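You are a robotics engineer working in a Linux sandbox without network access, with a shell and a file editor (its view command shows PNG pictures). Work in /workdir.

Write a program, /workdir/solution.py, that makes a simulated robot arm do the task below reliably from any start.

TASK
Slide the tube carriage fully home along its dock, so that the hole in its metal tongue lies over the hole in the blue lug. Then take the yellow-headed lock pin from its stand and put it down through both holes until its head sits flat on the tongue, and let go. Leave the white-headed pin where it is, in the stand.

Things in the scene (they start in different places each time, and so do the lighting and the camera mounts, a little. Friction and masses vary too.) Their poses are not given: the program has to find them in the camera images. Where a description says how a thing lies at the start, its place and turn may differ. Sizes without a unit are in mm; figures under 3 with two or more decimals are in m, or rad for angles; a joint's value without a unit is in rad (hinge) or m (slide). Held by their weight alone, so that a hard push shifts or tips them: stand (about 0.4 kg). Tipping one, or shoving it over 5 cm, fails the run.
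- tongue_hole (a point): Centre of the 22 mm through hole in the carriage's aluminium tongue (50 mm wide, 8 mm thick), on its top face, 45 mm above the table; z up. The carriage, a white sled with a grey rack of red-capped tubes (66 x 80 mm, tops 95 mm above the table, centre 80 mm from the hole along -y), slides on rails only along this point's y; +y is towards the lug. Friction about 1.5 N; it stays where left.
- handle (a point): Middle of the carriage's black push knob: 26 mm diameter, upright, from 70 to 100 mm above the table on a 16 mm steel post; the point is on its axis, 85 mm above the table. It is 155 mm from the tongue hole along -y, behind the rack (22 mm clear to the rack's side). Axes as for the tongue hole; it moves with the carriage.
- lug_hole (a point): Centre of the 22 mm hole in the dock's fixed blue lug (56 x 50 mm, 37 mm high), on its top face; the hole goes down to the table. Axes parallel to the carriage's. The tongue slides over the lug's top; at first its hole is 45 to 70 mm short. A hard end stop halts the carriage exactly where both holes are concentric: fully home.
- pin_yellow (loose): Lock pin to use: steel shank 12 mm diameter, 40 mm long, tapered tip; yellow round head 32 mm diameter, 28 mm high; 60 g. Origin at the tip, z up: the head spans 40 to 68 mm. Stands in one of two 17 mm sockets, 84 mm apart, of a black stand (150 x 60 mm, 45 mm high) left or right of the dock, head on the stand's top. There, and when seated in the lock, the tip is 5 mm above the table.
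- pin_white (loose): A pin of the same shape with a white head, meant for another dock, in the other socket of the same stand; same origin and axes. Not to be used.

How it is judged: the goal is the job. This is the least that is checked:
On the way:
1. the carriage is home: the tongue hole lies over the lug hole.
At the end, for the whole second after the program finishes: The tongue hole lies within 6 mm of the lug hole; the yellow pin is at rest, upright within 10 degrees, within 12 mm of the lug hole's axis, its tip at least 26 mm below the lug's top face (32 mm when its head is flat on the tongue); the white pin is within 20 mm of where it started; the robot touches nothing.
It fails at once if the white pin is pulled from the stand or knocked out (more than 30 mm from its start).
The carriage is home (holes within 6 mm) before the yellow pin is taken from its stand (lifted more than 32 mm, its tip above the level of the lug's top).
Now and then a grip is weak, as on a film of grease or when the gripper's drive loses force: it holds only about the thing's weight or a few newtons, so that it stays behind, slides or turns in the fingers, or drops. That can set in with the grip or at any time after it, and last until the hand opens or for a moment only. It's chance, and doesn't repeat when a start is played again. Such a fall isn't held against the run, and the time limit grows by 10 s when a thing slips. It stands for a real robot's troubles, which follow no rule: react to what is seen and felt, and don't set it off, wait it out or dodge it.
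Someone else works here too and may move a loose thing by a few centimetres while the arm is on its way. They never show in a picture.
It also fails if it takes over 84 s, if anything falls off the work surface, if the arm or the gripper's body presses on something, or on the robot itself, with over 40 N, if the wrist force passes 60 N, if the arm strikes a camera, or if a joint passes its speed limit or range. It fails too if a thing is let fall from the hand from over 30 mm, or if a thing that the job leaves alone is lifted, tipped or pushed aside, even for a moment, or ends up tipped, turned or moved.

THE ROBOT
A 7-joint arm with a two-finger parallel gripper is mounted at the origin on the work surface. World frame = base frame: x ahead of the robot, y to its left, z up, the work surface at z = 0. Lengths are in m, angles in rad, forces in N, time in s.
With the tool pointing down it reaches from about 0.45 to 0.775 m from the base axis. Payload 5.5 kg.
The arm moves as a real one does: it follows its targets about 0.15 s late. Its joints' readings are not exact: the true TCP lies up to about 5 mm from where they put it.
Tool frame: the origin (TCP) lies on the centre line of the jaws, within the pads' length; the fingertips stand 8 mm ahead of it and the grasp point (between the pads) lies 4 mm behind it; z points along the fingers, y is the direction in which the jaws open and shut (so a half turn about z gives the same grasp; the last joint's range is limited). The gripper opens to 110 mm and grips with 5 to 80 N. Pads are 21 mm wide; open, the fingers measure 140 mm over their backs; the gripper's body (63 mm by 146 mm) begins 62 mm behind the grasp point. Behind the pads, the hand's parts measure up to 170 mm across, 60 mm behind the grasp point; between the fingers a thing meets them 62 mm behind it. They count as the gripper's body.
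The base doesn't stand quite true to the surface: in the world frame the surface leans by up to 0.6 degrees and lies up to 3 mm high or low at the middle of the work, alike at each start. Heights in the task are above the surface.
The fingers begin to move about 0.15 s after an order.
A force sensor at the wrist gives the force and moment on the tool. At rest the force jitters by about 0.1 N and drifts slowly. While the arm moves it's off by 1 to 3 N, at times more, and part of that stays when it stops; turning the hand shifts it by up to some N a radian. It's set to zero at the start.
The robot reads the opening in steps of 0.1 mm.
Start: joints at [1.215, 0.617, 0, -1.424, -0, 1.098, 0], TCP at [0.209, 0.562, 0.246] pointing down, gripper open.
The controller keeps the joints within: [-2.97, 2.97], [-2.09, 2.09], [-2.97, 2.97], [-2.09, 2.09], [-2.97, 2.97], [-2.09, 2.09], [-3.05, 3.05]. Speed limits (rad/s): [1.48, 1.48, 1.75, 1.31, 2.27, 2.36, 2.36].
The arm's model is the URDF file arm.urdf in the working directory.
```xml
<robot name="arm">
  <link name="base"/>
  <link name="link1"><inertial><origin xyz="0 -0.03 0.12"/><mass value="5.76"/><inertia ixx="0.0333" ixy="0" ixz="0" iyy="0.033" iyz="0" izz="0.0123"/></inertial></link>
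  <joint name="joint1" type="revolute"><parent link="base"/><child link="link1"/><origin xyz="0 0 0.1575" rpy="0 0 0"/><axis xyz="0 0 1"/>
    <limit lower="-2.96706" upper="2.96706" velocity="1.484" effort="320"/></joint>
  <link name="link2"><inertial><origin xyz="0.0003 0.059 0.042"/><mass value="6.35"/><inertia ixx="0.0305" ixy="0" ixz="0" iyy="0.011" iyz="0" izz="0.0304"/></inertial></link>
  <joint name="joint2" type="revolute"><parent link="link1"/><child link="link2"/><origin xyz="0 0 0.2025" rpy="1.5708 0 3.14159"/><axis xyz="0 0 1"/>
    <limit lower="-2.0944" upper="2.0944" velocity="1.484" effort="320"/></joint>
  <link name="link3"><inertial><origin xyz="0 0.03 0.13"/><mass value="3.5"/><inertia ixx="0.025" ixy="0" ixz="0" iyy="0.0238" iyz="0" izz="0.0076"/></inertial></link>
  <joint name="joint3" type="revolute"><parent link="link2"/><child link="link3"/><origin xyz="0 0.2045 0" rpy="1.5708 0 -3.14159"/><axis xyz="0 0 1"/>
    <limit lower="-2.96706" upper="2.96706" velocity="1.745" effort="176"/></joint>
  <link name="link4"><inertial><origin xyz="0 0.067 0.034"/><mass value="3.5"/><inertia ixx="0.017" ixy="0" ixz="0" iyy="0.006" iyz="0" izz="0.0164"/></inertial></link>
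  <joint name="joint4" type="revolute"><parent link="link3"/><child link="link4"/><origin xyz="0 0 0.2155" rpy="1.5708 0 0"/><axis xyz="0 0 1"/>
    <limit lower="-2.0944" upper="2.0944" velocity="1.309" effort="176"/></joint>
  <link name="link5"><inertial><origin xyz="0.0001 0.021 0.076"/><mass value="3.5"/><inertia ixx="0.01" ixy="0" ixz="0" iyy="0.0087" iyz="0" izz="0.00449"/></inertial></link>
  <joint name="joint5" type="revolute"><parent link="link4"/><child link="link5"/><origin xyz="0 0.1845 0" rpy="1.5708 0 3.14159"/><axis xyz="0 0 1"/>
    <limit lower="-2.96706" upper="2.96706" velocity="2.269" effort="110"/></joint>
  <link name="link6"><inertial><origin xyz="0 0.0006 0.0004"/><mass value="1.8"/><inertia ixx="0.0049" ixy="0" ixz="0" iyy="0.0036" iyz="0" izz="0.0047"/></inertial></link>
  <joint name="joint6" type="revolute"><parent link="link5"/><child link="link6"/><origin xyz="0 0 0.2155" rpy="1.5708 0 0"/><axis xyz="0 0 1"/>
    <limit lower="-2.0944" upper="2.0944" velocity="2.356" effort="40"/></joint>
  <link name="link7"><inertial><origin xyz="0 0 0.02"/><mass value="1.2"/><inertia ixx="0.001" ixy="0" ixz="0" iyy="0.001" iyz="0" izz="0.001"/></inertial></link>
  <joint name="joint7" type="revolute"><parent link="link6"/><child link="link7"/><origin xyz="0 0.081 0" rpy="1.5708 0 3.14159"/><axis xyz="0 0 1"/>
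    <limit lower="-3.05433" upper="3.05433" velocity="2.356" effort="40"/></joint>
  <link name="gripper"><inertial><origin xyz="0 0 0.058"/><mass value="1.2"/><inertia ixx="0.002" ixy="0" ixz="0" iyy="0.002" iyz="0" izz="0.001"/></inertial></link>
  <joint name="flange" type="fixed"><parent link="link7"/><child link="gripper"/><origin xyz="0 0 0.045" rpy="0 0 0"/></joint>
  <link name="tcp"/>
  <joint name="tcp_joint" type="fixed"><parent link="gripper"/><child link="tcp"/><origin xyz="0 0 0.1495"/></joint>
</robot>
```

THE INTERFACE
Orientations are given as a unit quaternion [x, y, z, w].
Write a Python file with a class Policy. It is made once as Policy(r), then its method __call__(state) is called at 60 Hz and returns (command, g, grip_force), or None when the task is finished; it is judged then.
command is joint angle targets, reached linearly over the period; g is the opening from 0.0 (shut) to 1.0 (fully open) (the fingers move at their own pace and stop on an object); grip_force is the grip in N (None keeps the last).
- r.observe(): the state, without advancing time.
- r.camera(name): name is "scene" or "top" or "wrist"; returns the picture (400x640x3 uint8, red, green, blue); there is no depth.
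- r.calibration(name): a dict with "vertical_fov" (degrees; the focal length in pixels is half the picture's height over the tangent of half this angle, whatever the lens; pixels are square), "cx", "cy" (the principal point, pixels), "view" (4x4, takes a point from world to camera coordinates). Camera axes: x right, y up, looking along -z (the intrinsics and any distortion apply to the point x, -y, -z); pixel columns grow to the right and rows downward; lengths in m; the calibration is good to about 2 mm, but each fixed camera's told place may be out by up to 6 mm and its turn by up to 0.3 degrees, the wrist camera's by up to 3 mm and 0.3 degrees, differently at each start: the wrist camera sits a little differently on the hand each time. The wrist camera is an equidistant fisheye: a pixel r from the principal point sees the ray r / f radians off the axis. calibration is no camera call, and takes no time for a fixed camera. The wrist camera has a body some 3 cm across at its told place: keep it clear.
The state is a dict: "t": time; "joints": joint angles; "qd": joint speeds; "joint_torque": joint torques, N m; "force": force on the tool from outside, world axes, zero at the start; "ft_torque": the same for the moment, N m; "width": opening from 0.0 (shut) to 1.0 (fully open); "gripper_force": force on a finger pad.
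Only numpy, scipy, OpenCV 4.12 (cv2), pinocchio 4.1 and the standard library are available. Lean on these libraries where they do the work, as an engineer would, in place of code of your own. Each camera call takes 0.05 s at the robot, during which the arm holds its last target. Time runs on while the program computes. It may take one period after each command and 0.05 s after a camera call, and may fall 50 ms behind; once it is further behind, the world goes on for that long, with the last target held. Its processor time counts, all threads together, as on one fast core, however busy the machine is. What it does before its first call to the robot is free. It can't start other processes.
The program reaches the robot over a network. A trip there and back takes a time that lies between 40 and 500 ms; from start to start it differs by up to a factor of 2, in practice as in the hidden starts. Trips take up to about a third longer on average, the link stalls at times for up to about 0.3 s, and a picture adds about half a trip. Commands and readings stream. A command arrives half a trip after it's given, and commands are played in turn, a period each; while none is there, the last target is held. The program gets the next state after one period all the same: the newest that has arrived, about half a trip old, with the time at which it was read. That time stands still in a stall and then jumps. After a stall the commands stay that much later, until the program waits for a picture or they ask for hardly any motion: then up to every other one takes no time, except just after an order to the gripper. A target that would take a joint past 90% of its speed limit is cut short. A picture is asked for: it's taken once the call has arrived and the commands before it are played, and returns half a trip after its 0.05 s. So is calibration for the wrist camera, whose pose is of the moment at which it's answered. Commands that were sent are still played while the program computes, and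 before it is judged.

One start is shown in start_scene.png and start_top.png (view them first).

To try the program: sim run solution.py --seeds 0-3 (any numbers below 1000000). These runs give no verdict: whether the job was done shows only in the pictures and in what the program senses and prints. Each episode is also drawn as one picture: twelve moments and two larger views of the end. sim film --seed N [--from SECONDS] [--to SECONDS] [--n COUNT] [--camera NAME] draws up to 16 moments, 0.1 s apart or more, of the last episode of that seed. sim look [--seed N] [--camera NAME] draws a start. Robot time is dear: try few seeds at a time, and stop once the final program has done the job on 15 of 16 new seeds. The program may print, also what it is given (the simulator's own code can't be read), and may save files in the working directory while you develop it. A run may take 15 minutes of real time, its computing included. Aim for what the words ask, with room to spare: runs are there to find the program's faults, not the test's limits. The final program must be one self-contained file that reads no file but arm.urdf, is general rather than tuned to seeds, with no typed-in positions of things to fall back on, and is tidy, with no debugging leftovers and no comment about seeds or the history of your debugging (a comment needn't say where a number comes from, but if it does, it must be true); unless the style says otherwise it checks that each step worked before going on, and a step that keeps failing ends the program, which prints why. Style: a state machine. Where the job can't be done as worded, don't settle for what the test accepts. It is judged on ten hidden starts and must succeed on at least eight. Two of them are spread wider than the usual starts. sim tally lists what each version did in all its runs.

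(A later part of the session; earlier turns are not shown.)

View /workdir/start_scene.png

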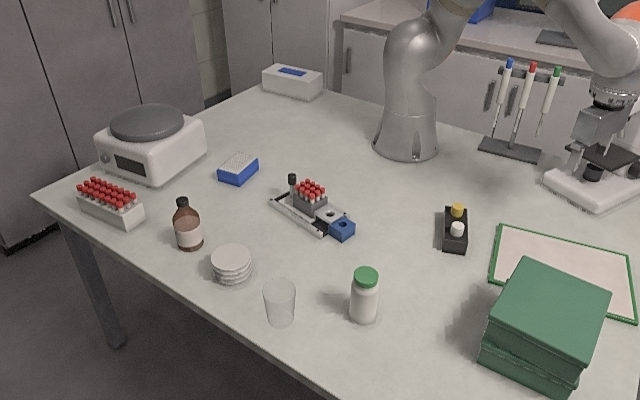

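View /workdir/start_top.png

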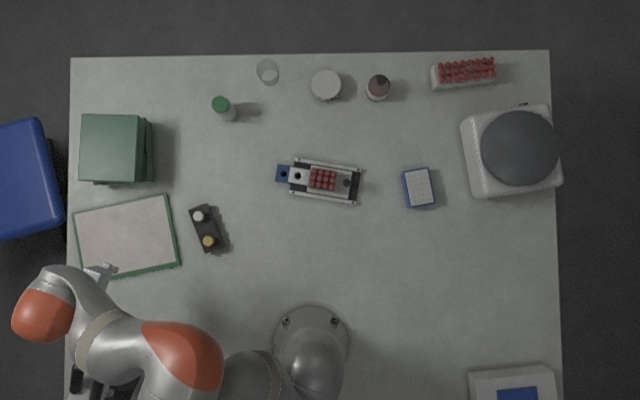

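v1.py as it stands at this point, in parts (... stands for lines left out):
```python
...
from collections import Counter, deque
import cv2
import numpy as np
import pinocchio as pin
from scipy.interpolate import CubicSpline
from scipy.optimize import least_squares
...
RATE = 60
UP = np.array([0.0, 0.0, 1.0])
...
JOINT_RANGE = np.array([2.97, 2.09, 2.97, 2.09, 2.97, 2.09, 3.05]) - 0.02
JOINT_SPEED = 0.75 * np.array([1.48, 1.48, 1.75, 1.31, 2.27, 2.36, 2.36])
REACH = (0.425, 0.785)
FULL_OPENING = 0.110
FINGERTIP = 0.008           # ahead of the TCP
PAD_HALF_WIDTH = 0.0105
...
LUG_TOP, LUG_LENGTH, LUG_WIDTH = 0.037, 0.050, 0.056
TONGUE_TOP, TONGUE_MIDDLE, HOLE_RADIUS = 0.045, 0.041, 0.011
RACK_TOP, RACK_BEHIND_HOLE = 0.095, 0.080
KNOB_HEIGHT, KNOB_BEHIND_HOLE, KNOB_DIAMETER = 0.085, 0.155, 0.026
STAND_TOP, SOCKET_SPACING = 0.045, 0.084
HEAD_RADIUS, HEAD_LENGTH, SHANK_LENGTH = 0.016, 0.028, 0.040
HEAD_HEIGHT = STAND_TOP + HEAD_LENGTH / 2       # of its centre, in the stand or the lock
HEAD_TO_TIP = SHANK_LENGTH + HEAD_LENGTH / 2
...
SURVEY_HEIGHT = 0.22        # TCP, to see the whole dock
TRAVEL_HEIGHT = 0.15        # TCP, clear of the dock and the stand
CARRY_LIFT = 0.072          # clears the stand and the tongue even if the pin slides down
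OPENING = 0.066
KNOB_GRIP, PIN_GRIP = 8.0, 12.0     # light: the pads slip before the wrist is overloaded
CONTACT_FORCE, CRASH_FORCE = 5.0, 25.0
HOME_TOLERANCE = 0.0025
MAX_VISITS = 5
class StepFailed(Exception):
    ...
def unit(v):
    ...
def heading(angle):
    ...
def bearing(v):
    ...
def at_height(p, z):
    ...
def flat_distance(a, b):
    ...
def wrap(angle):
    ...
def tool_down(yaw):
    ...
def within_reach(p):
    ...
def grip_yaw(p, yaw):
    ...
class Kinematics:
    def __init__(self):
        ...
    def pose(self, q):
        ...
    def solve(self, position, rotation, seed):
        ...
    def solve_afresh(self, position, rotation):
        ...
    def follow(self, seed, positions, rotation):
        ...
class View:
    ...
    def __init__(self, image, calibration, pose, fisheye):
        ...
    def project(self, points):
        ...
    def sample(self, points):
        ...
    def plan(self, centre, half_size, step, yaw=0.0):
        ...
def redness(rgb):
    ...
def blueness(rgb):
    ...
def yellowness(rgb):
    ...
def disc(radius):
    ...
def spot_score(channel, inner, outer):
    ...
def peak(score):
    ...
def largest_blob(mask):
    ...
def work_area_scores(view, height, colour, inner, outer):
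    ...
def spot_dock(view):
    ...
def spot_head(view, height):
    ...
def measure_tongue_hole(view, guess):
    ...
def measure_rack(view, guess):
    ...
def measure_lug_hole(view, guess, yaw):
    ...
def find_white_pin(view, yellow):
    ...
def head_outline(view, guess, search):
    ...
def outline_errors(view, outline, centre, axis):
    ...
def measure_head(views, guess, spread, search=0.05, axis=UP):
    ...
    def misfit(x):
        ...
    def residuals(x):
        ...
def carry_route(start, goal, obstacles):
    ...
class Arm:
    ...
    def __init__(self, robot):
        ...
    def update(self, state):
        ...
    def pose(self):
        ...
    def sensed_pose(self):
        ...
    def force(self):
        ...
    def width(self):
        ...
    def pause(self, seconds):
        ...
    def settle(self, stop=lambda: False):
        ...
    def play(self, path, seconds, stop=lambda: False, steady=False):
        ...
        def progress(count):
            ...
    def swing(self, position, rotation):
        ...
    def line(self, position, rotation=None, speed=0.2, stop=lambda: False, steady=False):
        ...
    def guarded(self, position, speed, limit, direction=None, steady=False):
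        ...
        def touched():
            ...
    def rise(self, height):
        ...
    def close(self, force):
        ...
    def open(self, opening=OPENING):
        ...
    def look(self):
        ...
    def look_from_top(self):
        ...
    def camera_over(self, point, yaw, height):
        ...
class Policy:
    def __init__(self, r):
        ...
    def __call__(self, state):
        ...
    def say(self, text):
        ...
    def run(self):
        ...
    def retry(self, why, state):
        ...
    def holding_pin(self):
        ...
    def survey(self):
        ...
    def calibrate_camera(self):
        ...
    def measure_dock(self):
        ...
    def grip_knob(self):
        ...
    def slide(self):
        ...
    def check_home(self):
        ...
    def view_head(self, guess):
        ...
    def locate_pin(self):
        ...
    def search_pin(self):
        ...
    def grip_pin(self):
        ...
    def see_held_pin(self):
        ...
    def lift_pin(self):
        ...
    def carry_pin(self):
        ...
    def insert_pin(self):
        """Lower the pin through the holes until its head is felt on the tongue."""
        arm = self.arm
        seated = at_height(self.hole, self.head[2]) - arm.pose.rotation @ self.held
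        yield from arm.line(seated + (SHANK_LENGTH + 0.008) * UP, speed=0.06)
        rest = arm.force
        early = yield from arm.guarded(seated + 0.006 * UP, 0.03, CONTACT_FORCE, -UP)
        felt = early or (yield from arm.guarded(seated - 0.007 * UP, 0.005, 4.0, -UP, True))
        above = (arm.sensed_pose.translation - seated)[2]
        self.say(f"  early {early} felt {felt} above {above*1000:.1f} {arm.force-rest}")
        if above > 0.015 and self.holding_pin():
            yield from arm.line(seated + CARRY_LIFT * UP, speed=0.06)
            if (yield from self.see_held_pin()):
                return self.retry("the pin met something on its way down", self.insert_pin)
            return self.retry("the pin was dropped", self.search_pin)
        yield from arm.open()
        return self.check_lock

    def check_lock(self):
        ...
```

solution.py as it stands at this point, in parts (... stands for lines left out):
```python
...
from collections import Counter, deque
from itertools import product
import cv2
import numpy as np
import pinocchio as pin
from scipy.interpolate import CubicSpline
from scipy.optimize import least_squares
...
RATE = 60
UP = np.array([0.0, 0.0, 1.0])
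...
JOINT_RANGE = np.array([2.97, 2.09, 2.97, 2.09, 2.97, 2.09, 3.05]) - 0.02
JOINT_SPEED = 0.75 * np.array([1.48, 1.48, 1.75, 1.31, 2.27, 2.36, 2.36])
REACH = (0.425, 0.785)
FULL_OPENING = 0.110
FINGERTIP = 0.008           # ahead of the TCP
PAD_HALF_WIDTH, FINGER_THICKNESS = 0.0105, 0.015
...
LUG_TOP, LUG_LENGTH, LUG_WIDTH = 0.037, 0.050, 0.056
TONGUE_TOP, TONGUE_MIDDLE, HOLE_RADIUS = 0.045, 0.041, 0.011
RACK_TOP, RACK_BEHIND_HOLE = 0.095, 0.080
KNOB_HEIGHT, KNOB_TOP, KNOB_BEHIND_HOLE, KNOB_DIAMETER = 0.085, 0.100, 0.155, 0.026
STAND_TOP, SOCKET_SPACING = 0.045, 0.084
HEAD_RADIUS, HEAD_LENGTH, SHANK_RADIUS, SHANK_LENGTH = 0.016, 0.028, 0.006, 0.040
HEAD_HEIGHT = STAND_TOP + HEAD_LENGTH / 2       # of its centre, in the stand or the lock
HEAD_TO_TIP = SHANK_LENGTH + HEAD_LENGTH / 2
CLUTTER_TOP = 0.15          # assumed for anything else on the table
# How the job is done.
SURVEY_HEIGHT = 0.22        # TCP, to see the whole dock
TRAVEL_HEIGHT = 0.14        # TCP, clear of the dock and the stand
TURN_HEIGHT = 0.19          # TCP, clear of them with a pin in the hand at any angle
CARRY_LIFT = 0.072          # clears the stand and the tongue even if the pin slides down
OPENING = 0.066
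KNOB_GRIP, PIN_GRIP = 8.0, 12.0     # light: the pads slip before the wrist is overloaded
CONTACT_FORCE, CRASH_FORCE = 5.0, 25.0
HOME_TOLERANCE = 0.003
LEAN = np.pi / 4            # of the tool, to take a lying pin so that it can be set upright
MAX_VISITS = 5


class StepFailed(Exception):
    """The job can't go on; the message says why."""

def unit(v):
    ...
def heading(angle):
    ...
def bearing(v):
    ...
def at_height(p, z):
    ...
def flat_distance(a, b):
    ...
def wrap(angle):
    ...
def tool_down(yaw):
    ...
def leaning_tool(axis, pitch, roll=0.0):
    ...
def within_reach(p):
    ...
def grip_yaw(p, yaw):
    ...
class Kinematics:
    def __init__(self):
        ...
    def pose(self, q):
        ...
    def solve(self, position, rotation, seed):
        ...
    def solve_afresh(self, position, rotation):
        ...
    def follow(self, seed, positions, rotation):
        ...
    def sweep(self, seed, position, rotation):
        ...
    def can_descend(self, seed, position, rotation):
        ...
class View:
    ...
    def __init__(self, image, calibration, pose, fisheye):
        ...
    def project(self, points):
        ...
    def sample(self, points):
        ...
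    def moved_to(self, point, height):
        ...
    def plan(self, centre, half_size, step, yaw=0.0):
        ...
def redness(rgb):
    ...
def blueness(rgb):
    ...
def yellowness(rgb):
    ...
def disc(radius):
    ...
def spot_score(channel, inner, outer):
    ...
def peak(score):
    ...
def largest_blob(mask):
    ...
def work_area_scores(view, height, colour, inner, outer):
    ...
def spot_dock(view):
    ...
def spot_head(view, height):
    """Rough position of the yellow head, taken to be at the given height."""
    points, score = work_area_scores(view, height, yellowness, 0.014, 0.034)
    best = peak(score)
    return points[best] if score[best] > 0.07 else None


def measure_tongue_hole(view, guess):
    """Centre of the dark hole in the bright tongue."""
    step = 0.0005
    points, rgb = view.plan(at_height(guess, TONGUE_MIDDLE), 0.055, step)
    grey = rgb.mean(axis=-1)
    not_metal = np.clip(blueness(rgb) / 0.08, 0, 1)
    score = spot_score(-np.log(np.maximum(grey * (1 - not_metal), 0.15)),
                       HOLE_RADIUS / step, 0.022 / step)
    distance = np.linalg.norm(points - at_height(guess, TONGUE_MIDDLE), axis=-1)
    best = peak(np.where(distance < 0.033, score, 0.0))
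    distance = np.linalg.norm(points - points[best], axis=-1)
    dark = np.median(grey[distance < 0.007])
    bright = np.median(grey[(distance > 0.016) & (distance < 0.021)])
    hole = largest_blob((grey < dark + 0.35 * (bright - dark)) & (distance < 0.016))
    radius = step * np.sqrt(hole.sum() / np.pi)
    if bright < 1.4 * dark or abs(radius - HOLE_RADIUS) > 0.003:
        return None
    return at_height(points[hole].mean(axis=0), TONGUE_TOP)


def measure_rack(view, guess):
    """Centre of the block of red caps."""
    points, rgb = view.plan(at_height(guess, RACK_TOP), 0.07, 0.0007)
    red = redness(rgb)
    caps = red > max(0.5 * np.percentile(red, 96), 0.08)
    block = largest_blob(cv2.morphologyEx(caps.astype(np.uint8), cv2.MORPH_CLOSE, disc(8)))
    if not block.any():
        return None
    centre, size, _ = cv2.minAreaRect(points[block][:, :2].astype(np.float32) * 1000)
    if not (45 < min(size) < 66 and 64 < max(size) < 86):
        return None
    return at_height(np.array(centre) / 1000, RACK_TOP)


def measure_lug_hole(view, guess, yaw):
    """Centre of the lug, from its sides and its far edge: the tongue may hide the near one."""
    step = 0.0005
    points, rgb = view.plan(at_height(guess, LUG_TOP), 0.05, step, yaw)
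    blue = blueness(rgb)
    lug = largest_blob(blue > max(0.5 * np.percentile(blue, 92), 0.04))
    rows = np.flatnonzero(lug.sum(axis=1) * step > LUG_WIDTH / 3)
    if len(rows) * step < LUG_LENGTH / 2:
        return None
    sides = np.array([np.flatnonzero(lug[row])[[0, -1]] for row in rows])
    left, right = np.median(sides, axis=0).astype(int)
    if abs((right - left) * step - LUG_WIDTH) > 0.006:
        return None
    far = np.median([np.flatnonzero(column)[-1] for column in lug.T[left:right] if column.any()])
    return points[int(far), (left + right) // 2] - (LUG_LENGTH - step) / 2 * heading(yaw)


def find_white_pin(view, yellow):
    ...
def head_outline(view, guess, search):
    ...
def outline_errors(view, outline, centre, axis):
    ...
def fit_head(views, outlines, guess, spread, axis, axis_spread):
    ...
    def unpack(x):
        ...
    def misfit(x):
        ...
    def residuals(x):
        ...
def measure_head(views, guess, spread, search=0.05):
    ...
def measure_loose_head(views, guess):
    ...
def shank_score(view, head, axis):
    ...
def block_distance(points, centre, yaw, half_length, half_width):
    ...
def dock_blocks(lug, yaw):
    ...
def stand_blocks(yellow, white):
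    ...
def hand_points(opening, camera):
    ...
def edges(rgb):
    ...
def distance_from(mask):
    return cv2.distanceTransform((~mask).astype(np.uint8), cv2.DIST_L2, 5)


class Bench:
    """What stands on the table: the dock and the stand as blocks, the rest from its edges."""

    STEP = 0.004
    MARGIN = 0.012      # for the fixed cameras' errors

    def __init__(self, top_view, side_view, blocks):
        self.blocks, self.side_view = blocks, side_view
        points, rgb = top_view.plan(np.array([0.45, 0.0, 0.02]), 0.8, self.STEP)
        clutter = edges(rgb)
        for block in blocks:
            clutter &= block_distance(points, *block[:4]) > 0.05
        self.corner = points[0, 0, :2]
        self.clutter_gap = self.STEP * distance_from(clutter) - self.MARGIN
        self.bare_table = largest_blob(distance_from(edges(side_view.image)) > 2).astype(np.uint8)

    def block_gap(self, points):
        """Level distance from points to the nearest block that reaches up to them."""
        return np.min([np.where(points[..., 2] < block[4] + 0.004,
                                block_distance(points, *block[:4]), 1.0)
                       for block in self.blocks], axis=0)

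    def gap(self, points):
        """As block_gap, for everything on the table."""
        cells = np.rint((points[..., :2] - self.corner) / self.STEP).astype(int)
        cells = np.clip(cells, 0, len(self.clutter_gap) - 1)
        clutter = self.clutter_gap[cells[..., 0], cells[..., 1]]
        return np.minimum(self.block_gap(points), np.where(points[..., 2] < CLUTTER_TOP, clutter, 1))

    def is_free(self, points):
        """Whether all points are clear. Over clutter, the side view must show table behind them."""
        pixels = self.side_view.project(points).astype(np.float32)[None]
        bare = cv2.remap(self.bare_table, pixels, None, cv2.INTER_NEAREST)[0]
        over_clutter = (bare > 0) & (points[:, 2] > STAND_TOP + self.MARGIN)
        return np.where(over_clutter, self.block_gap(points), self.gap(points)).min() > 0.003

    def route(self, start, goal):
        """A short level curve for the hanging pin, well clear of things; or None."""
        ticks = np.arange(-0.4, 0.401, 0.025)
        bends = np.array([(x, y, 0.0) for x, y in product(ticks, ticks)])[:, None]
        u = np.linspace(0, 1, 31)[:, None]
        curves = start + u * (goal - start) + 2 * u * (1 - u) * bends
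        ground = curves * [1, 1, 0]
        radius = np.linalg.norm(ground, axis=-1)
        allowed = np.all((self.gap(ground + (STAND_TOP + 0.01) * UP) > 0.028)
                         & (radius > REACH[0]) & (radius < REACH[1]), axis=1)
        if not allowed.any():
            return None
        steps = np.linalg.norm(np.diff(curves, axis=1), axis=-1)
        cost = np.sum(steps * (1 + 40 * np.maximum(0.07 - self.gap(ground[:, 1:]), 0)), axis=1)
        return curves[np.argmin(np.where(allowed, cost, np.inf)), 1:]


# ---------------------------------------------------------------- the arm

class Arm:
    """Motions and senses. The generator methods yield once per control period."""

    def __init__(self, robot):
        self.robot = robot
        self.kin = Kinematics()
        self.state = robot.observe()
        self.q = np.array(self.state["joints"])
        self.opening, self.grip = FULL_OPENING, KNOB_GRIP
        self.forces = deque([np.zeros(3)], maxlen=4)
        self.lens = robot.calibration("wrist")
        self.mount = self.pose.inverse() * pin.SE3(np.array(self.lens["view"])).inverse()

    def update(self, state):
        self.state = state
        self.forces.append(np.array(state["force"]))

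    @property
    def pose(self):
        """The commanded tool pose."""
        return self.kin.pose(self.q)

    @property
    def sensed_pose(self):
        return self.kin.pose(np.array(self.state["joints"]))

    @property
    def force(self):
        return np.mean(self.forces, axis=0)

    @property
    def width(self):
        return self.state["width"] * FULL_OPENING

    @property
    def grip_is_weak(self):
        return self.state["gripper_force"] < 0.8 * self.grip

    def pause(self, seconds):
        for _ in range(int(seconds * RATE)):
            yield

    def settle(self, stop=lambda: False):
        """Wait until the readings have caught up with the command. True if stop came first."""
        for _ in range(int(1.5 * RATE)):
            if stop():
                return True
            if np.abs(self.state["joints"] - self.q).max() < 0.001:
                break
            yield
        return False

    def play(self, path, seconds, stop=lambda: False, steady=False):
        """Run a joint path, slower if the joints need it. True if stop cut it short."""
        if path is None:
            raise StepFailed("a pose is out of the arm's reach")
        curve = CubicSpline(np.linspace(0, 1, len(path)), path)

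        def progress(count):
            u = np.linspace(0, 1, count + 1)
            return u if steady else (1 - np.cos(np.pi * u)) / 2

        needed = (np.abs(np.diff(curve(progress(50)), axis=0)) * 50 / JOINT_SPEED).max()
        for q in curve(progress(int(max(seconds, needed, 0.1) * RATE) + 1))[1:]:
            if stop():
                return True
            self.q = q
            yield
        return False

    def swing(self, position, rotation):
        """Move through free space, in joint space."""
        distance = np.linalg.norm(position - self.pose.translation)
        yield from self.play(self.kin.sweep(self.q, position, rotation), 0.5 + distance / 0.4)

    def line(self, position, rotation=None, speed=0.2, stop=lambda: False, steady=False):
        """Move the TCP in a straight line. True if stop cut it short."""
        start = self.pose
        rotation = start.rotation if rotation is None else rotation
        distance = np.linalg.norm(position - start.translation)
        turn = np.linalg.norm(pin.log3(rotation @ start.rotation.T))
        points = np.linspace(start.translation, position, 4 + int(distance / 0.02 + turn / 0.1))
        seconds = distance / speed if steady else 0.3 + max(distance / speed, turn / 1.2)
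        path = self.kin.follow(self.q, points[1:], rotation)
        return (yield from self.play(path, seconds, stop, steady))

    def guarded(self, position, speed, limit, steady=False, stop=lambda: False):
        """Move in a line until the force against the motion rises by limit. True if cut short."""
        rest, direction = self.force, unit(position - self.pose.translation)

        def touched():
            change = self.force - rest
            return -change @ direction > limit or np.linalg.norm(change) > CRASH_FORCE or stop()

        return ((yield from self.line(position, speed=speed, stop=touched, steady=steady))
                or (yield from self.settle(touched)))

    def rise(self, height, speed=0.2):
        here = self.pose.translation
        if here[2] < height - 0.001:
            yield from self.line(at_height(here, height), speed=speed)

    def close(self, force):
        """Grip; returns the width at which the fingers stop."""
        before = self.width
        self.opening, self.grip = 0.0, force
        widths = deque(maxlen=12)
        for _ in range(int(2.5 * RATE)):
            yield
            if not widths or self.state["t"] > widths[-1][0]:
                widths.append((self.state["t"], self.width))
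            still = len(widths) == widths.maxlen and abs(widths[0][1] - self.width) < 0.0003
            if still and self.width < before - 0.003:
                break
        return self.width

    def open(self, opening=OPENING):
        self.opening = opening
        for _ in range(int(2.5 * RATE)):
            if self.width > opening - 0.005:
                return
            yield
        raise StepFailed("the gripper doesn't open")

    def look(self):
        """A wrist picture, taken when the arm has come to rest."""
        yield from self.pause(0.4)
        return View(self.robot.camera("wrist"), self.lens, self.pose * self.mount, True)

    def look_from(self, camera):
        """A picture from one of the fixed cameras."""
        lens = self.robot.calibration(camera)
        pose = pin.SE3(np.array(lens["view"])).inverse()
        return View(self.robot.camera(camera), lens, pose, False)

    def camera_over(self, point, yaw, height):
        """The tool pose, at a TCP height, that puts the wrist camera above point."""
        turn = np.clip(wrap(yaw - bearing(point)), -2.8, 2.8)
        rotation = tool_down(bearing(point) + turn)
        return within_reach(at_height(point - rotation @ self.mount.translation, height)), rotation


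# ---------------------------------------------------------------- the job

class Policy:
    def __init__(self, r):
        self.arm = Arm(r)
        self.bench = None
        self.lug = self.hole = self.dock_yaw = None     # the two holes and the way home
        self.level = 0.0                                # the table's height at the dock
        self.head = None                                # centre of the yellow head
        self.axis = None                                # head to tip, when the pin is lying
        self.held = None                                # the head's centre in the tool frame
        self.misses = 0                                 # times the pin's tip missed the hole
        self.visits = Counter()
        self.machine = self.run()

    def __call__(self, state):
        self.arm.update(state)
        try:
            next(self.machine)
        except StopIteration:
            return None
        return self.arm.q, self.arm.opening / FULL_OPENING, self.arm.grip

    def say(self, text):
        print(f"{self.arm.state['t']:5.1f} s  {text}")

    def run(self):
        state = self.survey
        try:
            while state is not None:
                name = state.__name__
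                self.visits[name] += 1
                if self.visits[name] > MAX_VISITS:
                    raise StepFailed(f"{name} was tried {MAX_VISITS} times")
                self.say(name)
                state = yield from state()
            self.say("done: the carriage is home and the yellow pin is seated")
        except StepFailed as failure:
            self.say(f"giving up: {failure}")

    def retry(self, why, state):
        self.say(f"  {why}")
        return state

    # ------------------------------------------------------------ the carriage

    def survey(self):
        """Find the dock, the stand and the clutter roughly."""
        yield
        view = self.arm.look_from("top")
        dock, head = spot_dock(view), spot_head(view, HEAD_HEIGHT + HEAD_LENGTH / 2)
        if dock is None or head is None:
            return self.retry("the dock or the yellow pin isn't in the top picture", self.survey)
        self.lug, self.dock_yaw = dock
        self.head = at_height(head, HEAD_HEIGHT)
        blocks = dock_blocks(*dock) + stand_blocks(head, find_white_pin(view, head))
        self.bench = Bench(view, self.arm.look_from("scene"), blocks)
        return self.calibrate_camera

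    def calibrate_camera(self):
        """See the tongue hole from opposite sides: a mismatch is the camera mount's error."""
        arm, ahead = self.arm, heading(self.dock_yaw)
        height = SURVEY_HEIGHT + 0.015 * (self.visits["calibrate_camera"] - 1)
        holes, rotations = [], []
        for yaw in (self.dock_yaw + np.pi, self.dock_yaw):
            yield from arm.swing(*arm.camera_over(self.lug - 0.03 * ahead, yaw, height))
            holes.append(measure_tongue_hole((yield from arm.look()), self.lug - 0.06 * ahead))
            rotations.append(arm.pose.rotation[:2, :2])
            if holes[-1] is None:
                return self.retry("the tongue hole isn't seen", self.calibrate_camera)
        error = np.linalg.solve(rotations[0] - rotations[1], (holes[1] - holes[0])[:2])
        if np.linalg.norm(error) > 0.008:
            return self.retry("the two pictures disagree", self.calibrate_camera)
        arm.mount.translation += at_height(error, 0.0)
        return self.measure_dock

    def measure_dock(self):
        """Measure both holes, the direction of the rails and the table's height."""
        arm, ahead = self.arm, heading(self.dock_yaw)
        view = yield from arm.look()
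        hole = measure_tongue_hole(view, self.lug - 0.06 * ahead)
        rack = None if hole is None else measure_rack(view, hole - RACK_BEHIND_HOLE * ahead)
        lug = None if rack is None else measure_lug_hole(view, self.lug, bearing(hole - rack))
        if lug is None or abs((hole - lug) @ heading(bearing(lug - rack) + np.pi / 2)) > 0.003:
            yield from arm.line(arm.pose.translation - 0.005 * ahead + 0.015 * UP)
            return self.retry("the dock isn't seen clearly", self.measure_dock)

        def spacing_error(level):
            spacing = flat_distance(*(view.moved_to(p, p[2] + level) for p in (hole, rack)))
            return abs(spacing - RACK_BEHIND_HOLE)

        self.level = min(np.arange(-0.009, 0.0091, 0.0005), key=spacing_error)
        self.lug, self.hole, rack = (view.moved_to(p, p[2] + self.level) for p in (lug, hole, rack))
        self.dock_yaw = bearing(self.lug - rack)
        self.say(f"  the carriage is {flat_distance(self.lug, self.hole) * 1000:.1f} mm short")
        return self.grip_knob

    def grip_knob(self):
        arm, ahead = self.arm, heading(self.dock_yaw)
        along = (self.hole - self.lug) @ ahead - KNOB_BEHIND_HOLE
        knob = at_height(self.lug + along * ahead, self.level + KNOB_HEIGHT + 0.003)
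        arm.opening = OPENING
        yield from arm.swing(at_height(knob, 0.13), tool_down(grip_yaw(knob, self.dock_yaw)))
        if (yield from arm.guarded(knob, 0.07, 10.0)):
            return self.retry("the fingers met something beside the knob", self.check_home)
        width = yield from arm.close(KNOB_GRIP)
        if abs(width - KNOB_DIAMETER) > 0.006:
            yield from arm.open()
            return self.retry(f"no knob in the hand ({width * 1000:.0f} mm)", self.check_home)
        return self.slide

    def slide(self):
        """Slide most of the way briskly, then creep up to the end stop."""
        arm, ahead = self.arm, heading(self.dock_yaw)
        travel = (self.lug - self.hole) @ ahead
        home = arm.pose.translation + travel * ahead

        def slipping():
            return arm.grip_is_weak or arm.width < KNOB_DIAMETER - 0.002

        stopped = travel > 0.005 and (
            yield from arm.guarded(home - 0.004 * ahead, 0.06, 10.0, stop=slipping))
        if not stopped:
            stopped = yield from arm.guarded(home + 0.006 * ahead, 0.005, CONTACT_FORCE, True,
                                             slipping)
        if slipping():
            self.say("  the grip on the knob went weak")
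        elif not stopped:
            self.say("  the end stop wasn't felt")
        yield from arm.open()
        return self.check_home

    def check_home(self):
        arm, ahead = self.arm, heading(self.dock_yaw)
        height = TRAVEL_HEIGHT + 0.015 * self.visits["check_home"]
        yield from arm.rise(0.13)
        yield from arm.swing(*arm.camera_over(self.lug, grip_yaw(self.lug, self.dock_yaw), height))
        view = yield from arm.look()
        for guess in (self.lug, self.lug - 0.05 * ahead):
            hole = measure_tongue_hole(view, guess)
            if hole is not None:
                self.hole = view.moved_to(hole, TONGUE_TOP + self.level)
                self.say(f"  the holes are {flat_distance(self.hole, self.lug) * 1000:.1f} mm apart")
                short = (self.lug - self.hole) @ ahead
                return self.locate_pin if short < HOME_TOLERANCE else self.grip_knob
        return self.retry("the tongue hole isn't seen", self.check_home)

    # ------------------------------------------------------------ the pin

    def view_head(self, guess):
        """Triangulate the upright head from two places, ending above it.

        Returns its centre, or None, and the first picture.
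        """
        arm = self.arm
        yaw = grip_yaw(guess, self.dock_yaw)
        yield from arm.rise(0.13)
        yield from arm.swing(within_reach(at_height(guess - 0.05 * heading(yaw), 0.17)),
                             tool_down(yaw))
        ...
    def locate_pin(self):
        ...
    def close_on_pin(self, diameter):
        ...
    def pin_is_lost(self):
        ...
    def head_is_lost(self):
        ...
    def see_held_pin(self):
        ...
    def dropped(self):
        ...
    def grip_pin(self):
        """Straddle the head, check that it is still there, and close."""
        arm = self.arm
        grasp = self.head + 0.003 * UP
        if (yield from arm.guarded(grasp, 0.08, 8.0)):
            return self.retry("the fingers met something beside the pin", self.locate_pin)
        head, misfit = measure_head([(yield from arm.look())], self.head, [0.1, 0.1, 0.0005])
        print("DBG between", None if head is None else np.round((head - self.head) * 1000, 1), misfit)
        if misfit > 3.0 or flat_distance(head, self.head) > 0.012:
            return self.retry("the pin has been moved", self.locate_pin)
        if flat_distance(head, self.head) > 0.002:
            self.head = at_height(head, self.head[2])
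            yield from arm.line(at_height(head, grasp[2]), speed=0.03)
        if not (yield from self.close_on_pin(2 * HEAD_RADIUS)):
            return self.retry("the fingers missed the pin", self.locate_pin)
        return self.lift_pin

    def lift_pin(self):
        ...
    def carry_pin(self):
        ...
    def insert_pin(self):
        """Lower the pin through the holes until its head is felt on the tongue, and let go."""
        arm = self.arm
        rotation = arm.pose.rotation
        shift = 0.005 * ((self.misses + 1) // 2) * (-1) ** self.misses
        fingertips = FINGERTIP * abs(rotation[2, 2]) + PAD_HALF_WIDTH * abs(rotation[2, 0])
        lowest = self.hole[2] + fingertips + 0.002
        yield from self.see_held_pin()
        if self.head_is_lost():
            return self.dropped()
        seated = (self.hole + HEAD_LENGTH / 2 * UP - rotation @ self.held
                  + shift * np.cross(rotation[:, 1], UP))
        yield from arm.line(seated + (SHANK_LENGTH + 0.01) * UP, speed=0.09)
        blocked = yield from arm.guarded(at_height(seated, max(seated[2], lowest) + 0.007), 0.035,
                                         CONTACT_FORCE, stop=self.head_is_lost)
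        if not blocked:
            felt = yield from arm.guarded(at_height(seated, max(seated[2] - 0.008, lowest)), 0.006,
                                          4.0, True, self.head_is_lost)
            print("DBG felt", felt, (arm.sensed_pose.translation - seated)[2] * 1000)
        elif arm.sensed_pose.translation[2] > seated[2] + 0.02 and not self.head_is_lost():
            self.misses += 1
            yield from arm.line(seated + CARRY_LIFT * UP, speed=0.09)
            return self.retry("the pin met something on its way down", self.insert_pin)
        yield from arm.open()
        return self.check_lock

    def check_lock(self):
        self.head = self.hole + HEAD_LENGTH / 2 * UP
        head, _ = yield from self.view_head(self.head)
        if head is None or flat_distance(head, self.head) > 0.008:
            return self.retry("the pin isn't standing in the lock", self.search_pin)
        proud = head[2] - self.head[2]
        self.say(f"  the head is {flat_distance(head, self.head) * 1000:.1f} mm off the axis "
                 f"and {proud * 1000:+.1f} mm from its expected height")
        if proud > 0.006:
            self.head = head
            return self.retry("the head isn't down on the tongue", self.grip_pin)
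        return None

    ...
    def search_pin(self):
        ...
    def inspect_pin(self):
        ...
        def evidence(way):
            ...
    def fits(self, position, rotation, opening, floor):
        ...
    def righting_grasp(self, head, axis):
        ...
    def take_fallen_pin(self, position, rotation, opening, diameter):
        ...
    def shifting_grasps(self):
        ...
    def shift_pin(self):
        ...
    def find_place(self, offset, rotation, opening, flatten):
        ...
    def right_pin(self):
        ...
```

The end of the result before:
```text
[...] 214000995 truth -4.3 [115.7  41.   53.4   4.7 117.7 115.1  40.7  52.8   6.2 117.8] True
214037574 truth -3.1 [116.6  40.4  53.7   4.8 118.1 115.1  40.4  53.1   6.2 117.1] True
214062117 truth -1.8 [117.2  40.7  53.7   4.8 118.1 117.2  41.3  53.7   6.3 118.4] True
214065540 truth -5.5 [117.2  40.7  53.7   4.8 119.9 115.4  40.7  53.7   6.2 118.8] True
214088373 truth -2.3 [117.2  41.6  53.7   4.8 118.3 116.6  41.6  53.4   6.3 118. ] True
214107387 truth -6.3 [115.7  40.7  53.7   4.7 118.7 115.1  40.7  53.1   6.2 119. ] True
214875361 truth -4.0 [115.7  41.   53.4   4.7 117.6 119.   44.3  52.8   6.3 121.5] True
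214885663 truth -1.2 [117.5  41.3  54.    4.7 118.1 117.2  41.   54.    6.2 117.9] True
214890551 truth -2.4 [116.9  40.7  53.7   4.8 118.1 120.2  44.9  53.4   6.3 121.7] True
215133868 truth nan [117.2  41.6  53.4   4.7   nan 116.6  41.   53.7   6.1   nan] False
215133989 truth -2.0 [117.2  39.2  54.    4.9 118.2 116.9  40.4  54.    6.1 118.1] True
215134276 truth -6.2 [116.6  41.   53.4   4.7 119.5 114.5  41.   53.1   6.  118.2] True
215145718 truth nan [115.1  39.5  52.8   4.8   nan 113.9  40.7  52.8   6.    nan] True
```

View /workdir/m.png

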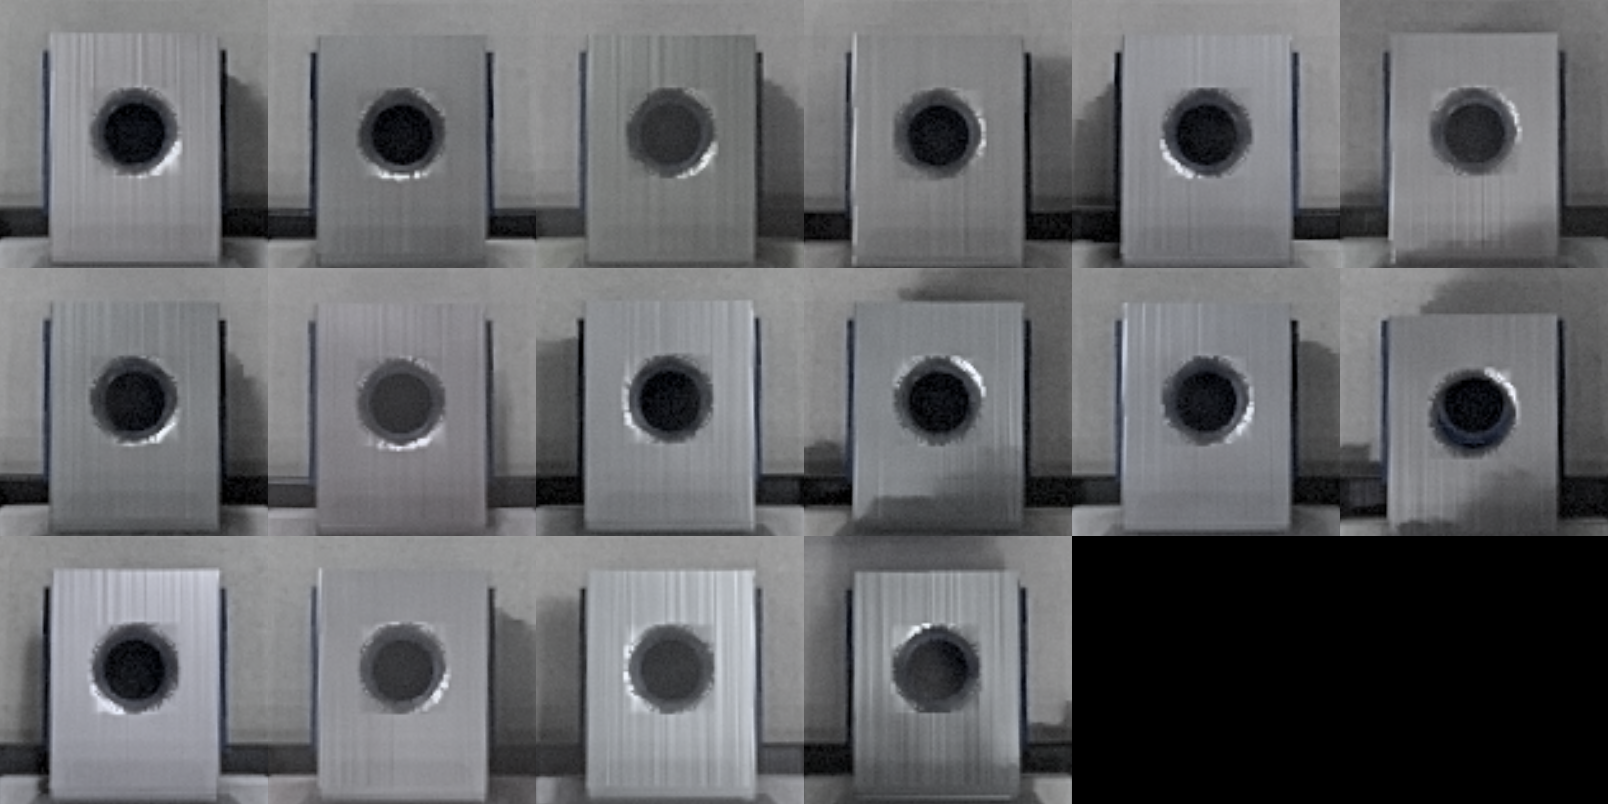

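```bash
cd /workdir; python3 - <<'E'
s=open('solution.py').read()
def rep(a,b):
    global s
    assert s.count(a)==1,(s.count(a),a); s=s.replace(a,b)
def between(a,b,new):
    global s
    i=s.index(a); j=s.index(b,i) if b else len(s); s=s[:i]+new+s[j:]
between("def measure_tongue_hole","def measure_lug_hole",'''def measure_tongue_hole(view, guess):
    """Centre of the round dark hole, ringed by bare metal, within 50 mm of guess; or None."""
    step, guess = 0.0005, at_height(guess, TONGUE_MIDDLE)
    points, rgb = view.plan(guess, 0.072, step)
    grey = rgb.mean(axis=-1)
    score = spot_score(-np.log(np.maximum(grey, 0.15)), HOLE_RADIUS / step, 0.022 / step)
    score[np.linalg.norm(points - guess, axis=-1) > 0.05] = 0.0
    for _ in range(4):
        distance = np.linalg.norm(points - points[peak(score)], axis=-1)
        score[distance < 0.02] = 0.0
        ring = (distance > 0.016) & (distance < 0.021)
        dark, bright = np.median(grey[distance < 0.007]), np.median(grey[ring])
        colour = np.ptp(np.median(rgb[ring], axis=0)) / bright
        hole = largest_blob((grey < dark + 0.35 * (bright - dark)) & (distance < 0.017))
        radius = step * np.sqrt(hole.sum() / np.pi)
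        if bright > 1.4 * dark and colour < 0.25 and abs(radius - HOLE_RADIUS) < 0.003:
            centre = points[hole].mean(axis=0)
            if np.mean(np.linalg.norm(points[hole] - centre, axis=1) < radius) > 0.88:
                return at_height(centre, TONGUE_TOP)
    return None


def measure_rack(view, guess):
    """Centre of the block of red caps, or None."""
    points, rgb = view.plan(at_height(guess, RACK_TOP), 0.09, 0.0007)
    red = redness(rgb)
    caps = red > max(0.5 * np.percentile(red, 97.5), 0.04)
    block = largest_blob(cv2.morphologyEx(caps.astype(np.uint8), cv2.MORPH_CLOSE, disc(9)))
    if not block.any():
        return None
    centre, size, _ = cv2.minAreaRect(points[block][:, :2].astype(np.float32) * 1000)
    if not (45 < min(size) < 66 and 64 < max(size) < 86):
        return None
    return at_height(np.array(centre) / 1000, RACK_TOP)


''')
between("    def check_home(self):","    # ------------------------------------------------------------ the pin",'''    def check_home(self):
        """See how far the carriage is from home, by its hole or failing that by its rack."""
        arm, ahead = self.arm, heading(self.dock_yaw)
        height = TRAVEL_HEIGHT + 0.015 * self.visits["check_home"]
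        yield from arm.rise(0.13)
        yield from arm.swing(*arm.camera_over(self.lug, grip_yaw(self.lug, self.dock_yaw), height))
        view = yield from arm.look()
        hole = measure_tongue_hole(view, self.lug - 0.035 * ahead)
        rack = measure_rack(view, self.lug - (0.035 + RACK_BEHIND_HOLE) * ahead)
        if hole is not None:
            hole = view.moved_to(hole, TONGUE_TOP + self.level)
        if rack is not None:
            by_rack = view.moved_to(rack, RACK_TOP + self.level) + RACK_BEHIND_HOLE * ahead
            if hole is None or flat_distance(hole, by_rack) > 0.005:
                hole = at_height(by_rack, TONGUE_TOP + self.level)
        if hole is None:
            return self.retry("the carriage isn't seen clearly", self.check_home)
        self.hole = hole
        self.say(f"  the holes are {flat_distance(hole, self.lug) * 1000:.1f} mm apart")
        return self.locate_pin if (self.lug - hole) @ ahead < HOME_TOLERANCE else self.grip_knob

''')
rep("grasp = self.head + 0.003 * UP\n        if","grasp = self.head + 0.004 * UP\n        if")
rep("CONTACT_FORCE, CRASH_FORCE = 5.0, 25.0\n","CONTACT_FORCE, CRASH_FORCE = 5.0, 25.0\nSEATING_FORCE = 1.0         # felt even when the pin slides in a greasy grip\n")
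between("        blocked = yield from arm.guarded(at_height(seated, max(seated[2], lowest)","    def check_lock",'''        if (yield from arm.guarded(at_height(seated, max(seated[2], lowest) + 0.008), 0.035,
                                   CONTACT_FORCE, stop=self.head_is_lost)):
            if arm.sensed_pose.translation[2] > seated[2] + 0.02 and not self.head_is_lost():
                self.misses += 1
                yield from arm.line(seated + CARRY_LIFT * UP, speed=0.09)
                return self.retry("the pin met something on its way down", self.insert_pin)
            return self.release_pin
        yield from arm.pause(0.2)
        if (yield from arm.guarded(at_height(seated, max(seated[2] - 0.008, lowest)), 0.004,
                                   SEATING_FORCE, steady=True, stop=self.head_is_lost)):
            self.hole[2] = arm.sensed_pose.act(self.held)[2] - HEAD_LENGTH / 2
            print("DBG felt", (arm.sensed_pose.translation - seated)[2] * 1000)
        else:
            self.say("  the tongue wasn't felt")
        return self.release_pin

    def release_pin(self):
        """Let go, while taking back the travel that was still on its way at the touch."""
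        arm = self.arm
        arm.opening = OPENING
        yield from arm.line(at_height(arm.pose.translation, arm.sensed_pose.translation[2] + 0.001))
        yield from arm.open()
        return self.check_lock

''')
rep('''until its head is felt on the tongue, and let go."""''','''until its head is felt on the tongue."""''')
rep('''CONTACT_FORCE, True,
                                             slipping)''','''CONTACT_FORCE,
                                             steady=True, stop=slipping)''')
rep('''f"and {proud * 1000:+.1f} mm from its expected height")''','''f"and {proud * 1000:+.1f} mm from the height at which it touched")''')
open('solution.py','w').write(s)
E
cat > an.py <<'E'
import pickle,glob,time
from solution import *
import v1
np.set_printoptions(precision=1,suppress=True)
for f in sorted(glob.glob('d/r_*')):
    P,L=pickle.load(open(f,'rb')); p=P[0]; v=View(p[1],p[2],pin.SE3(p[2]['view']).inverse(),False); lug0,yaw=spot_dock(v); a=heading(yaw)
    W=[View(p[1],p[2],pin.SE3(p[3]),True) for p in P if p[0]=='wrist']; t=time.time()
    H=[measure_tongue_hole(w,lug0-.06*a) for w in W[:3]]; t=time.time()-t
    rk=measure_rack(W[2],H[2]-.08*a); lug=measure_lug_hole(W[2],lug0,bearing(H[2]-rk)); a=unit((lug-rk)*[1,1,0])
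    h=measure_tongue_hole(W[3],lug-.035*a); r=measure_rack(W[3],lug-.115*a)
    print(f[4:13],np.array([flat_distance(x,v1.measure_tongue_hole(w,lug0-.06*a))*1000 for x,w in zip(H,W)]),(h-lug)[:2]*1000,(r+.08*a-h)[:2]*1000,'lug colour %.2f'%(lambda c:np.ptp(c)/c.mean())(np.median(W[2].plan(lug+.019*a,.003,.001)[1].reshape(-1,3),0)),round(t/3,3))
E
python3 an.py
```

```text
213873587 [0.1 0.1 0. ] [0.3 0.9] [0.4 0.5] lug colour 0.55 0.028
213884615 [0.  0.1 0. ] [-0.1  0.1] [0.1 0.9] lug colour 0.45 0.03
213892111 [0. 0. 0.] [-0.7  0.7] [0.4 0.9] lug colour 0.39 0.026
213999941 [0. 0. 0.] [-0.1 -0.4] [0.1 0.4] lug colour 0.46 0.027
214000697 [0. 0. 0.] [0.1 0.9] [ 0.2 -0.1] lug colour 0.52 0.026
214000995 [0. 0. 0.] [-0.1  0.6] [0.8 1.3] lug colour 0.45 0.025
214037574 [0. 0. 0.] [0.2 1.2] [0.2 0.9] lug colour 0.53 0.024
214062117 [0.1 0.  0. ] [-0.3  0.3] [0.2 0.1] lug colour 0.38 0.024
214065540 [0.1 0.  0. ] [0.3 1.2] [-0.3  0.6] lug colour 0.54 0.029
214088373 [0.  0.1 0. ] [ 0.  -0.1] [-0.2  1. ] lug colour 0.58 0.028
214107387 [0. 0. 0.] [-0.2  1.3] [0.8 0.7] lug colour 0.55 0.028
214212161 [0.  0.1 0. ] [-0.2  0.2] [0.2 0.8] lug colour 0.45 0.028
214212543 [0. 0. 0.] [-0.1  0.6] [0.8 1.3] lug colour 0.45 0.026
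214214551 [0. 0. 0.] [0.1 1.1] [ 0.2 -0.3] lug colour 0.54 0.026
214570263 [0.1 0.1 0. ] [ 0.1 -0.1] [0.  1.2] lug colour 0.46 0.026
214571589 [0. 0. 0.] [0.5 0.9] [-0.2 -0.1] lug colour 0.53 0.026
214573905 [0.  0.  0.1] [0.1 1.3] [0.2 0.7] lug colour 0.53 0.026
214577133 [0. 0. 0.] [-0.8 -2.8] [0.7 1.2] lug colour 0.45 0.026
214635135 [0. 0. 0.] [0.6 0.9] [-0.3 -0.1] lug colour 0.52 0.028
214642862 [0. 0. 0.] [-0.9 -2.8] [0.8 1.1] lug colour 0.45 0.03
214681080 [0.1 0.  0.1] [0.1 1.5] [0.2 0.6] lug colour 0.53 0.025
214875361 [0. 0. 0.] [-0.8 -2.8] [0.6 1.1] lug colour 0.45 0.03
214885663 [0.1 0.  0. ] [0.5 0.7] [-0.4  0.1] lug colour 0.53 0.026
214890551 [0.1 0.  0. ] [-1.1 -3.1] [0.2 0.8] lug colour 0.58 0.028
215133868 [0.  0.1 0. ] [0.4 1.3] [-0.3 -0. ] lug colour 0.48 0.029
215133989 [0.  0.1 0. ] [-0.5  1. ] [0.5 0.4] lug colour 0.40 0.026
215134276 [0.1 0.  0.1] [0.6 0.6] [-0.4  1.3] lug colour 0.35 0.027
215145718 [0. 0. 0.] [-0.3  0.1] [0.3 2.5] lug colour 0.49 0.029
```

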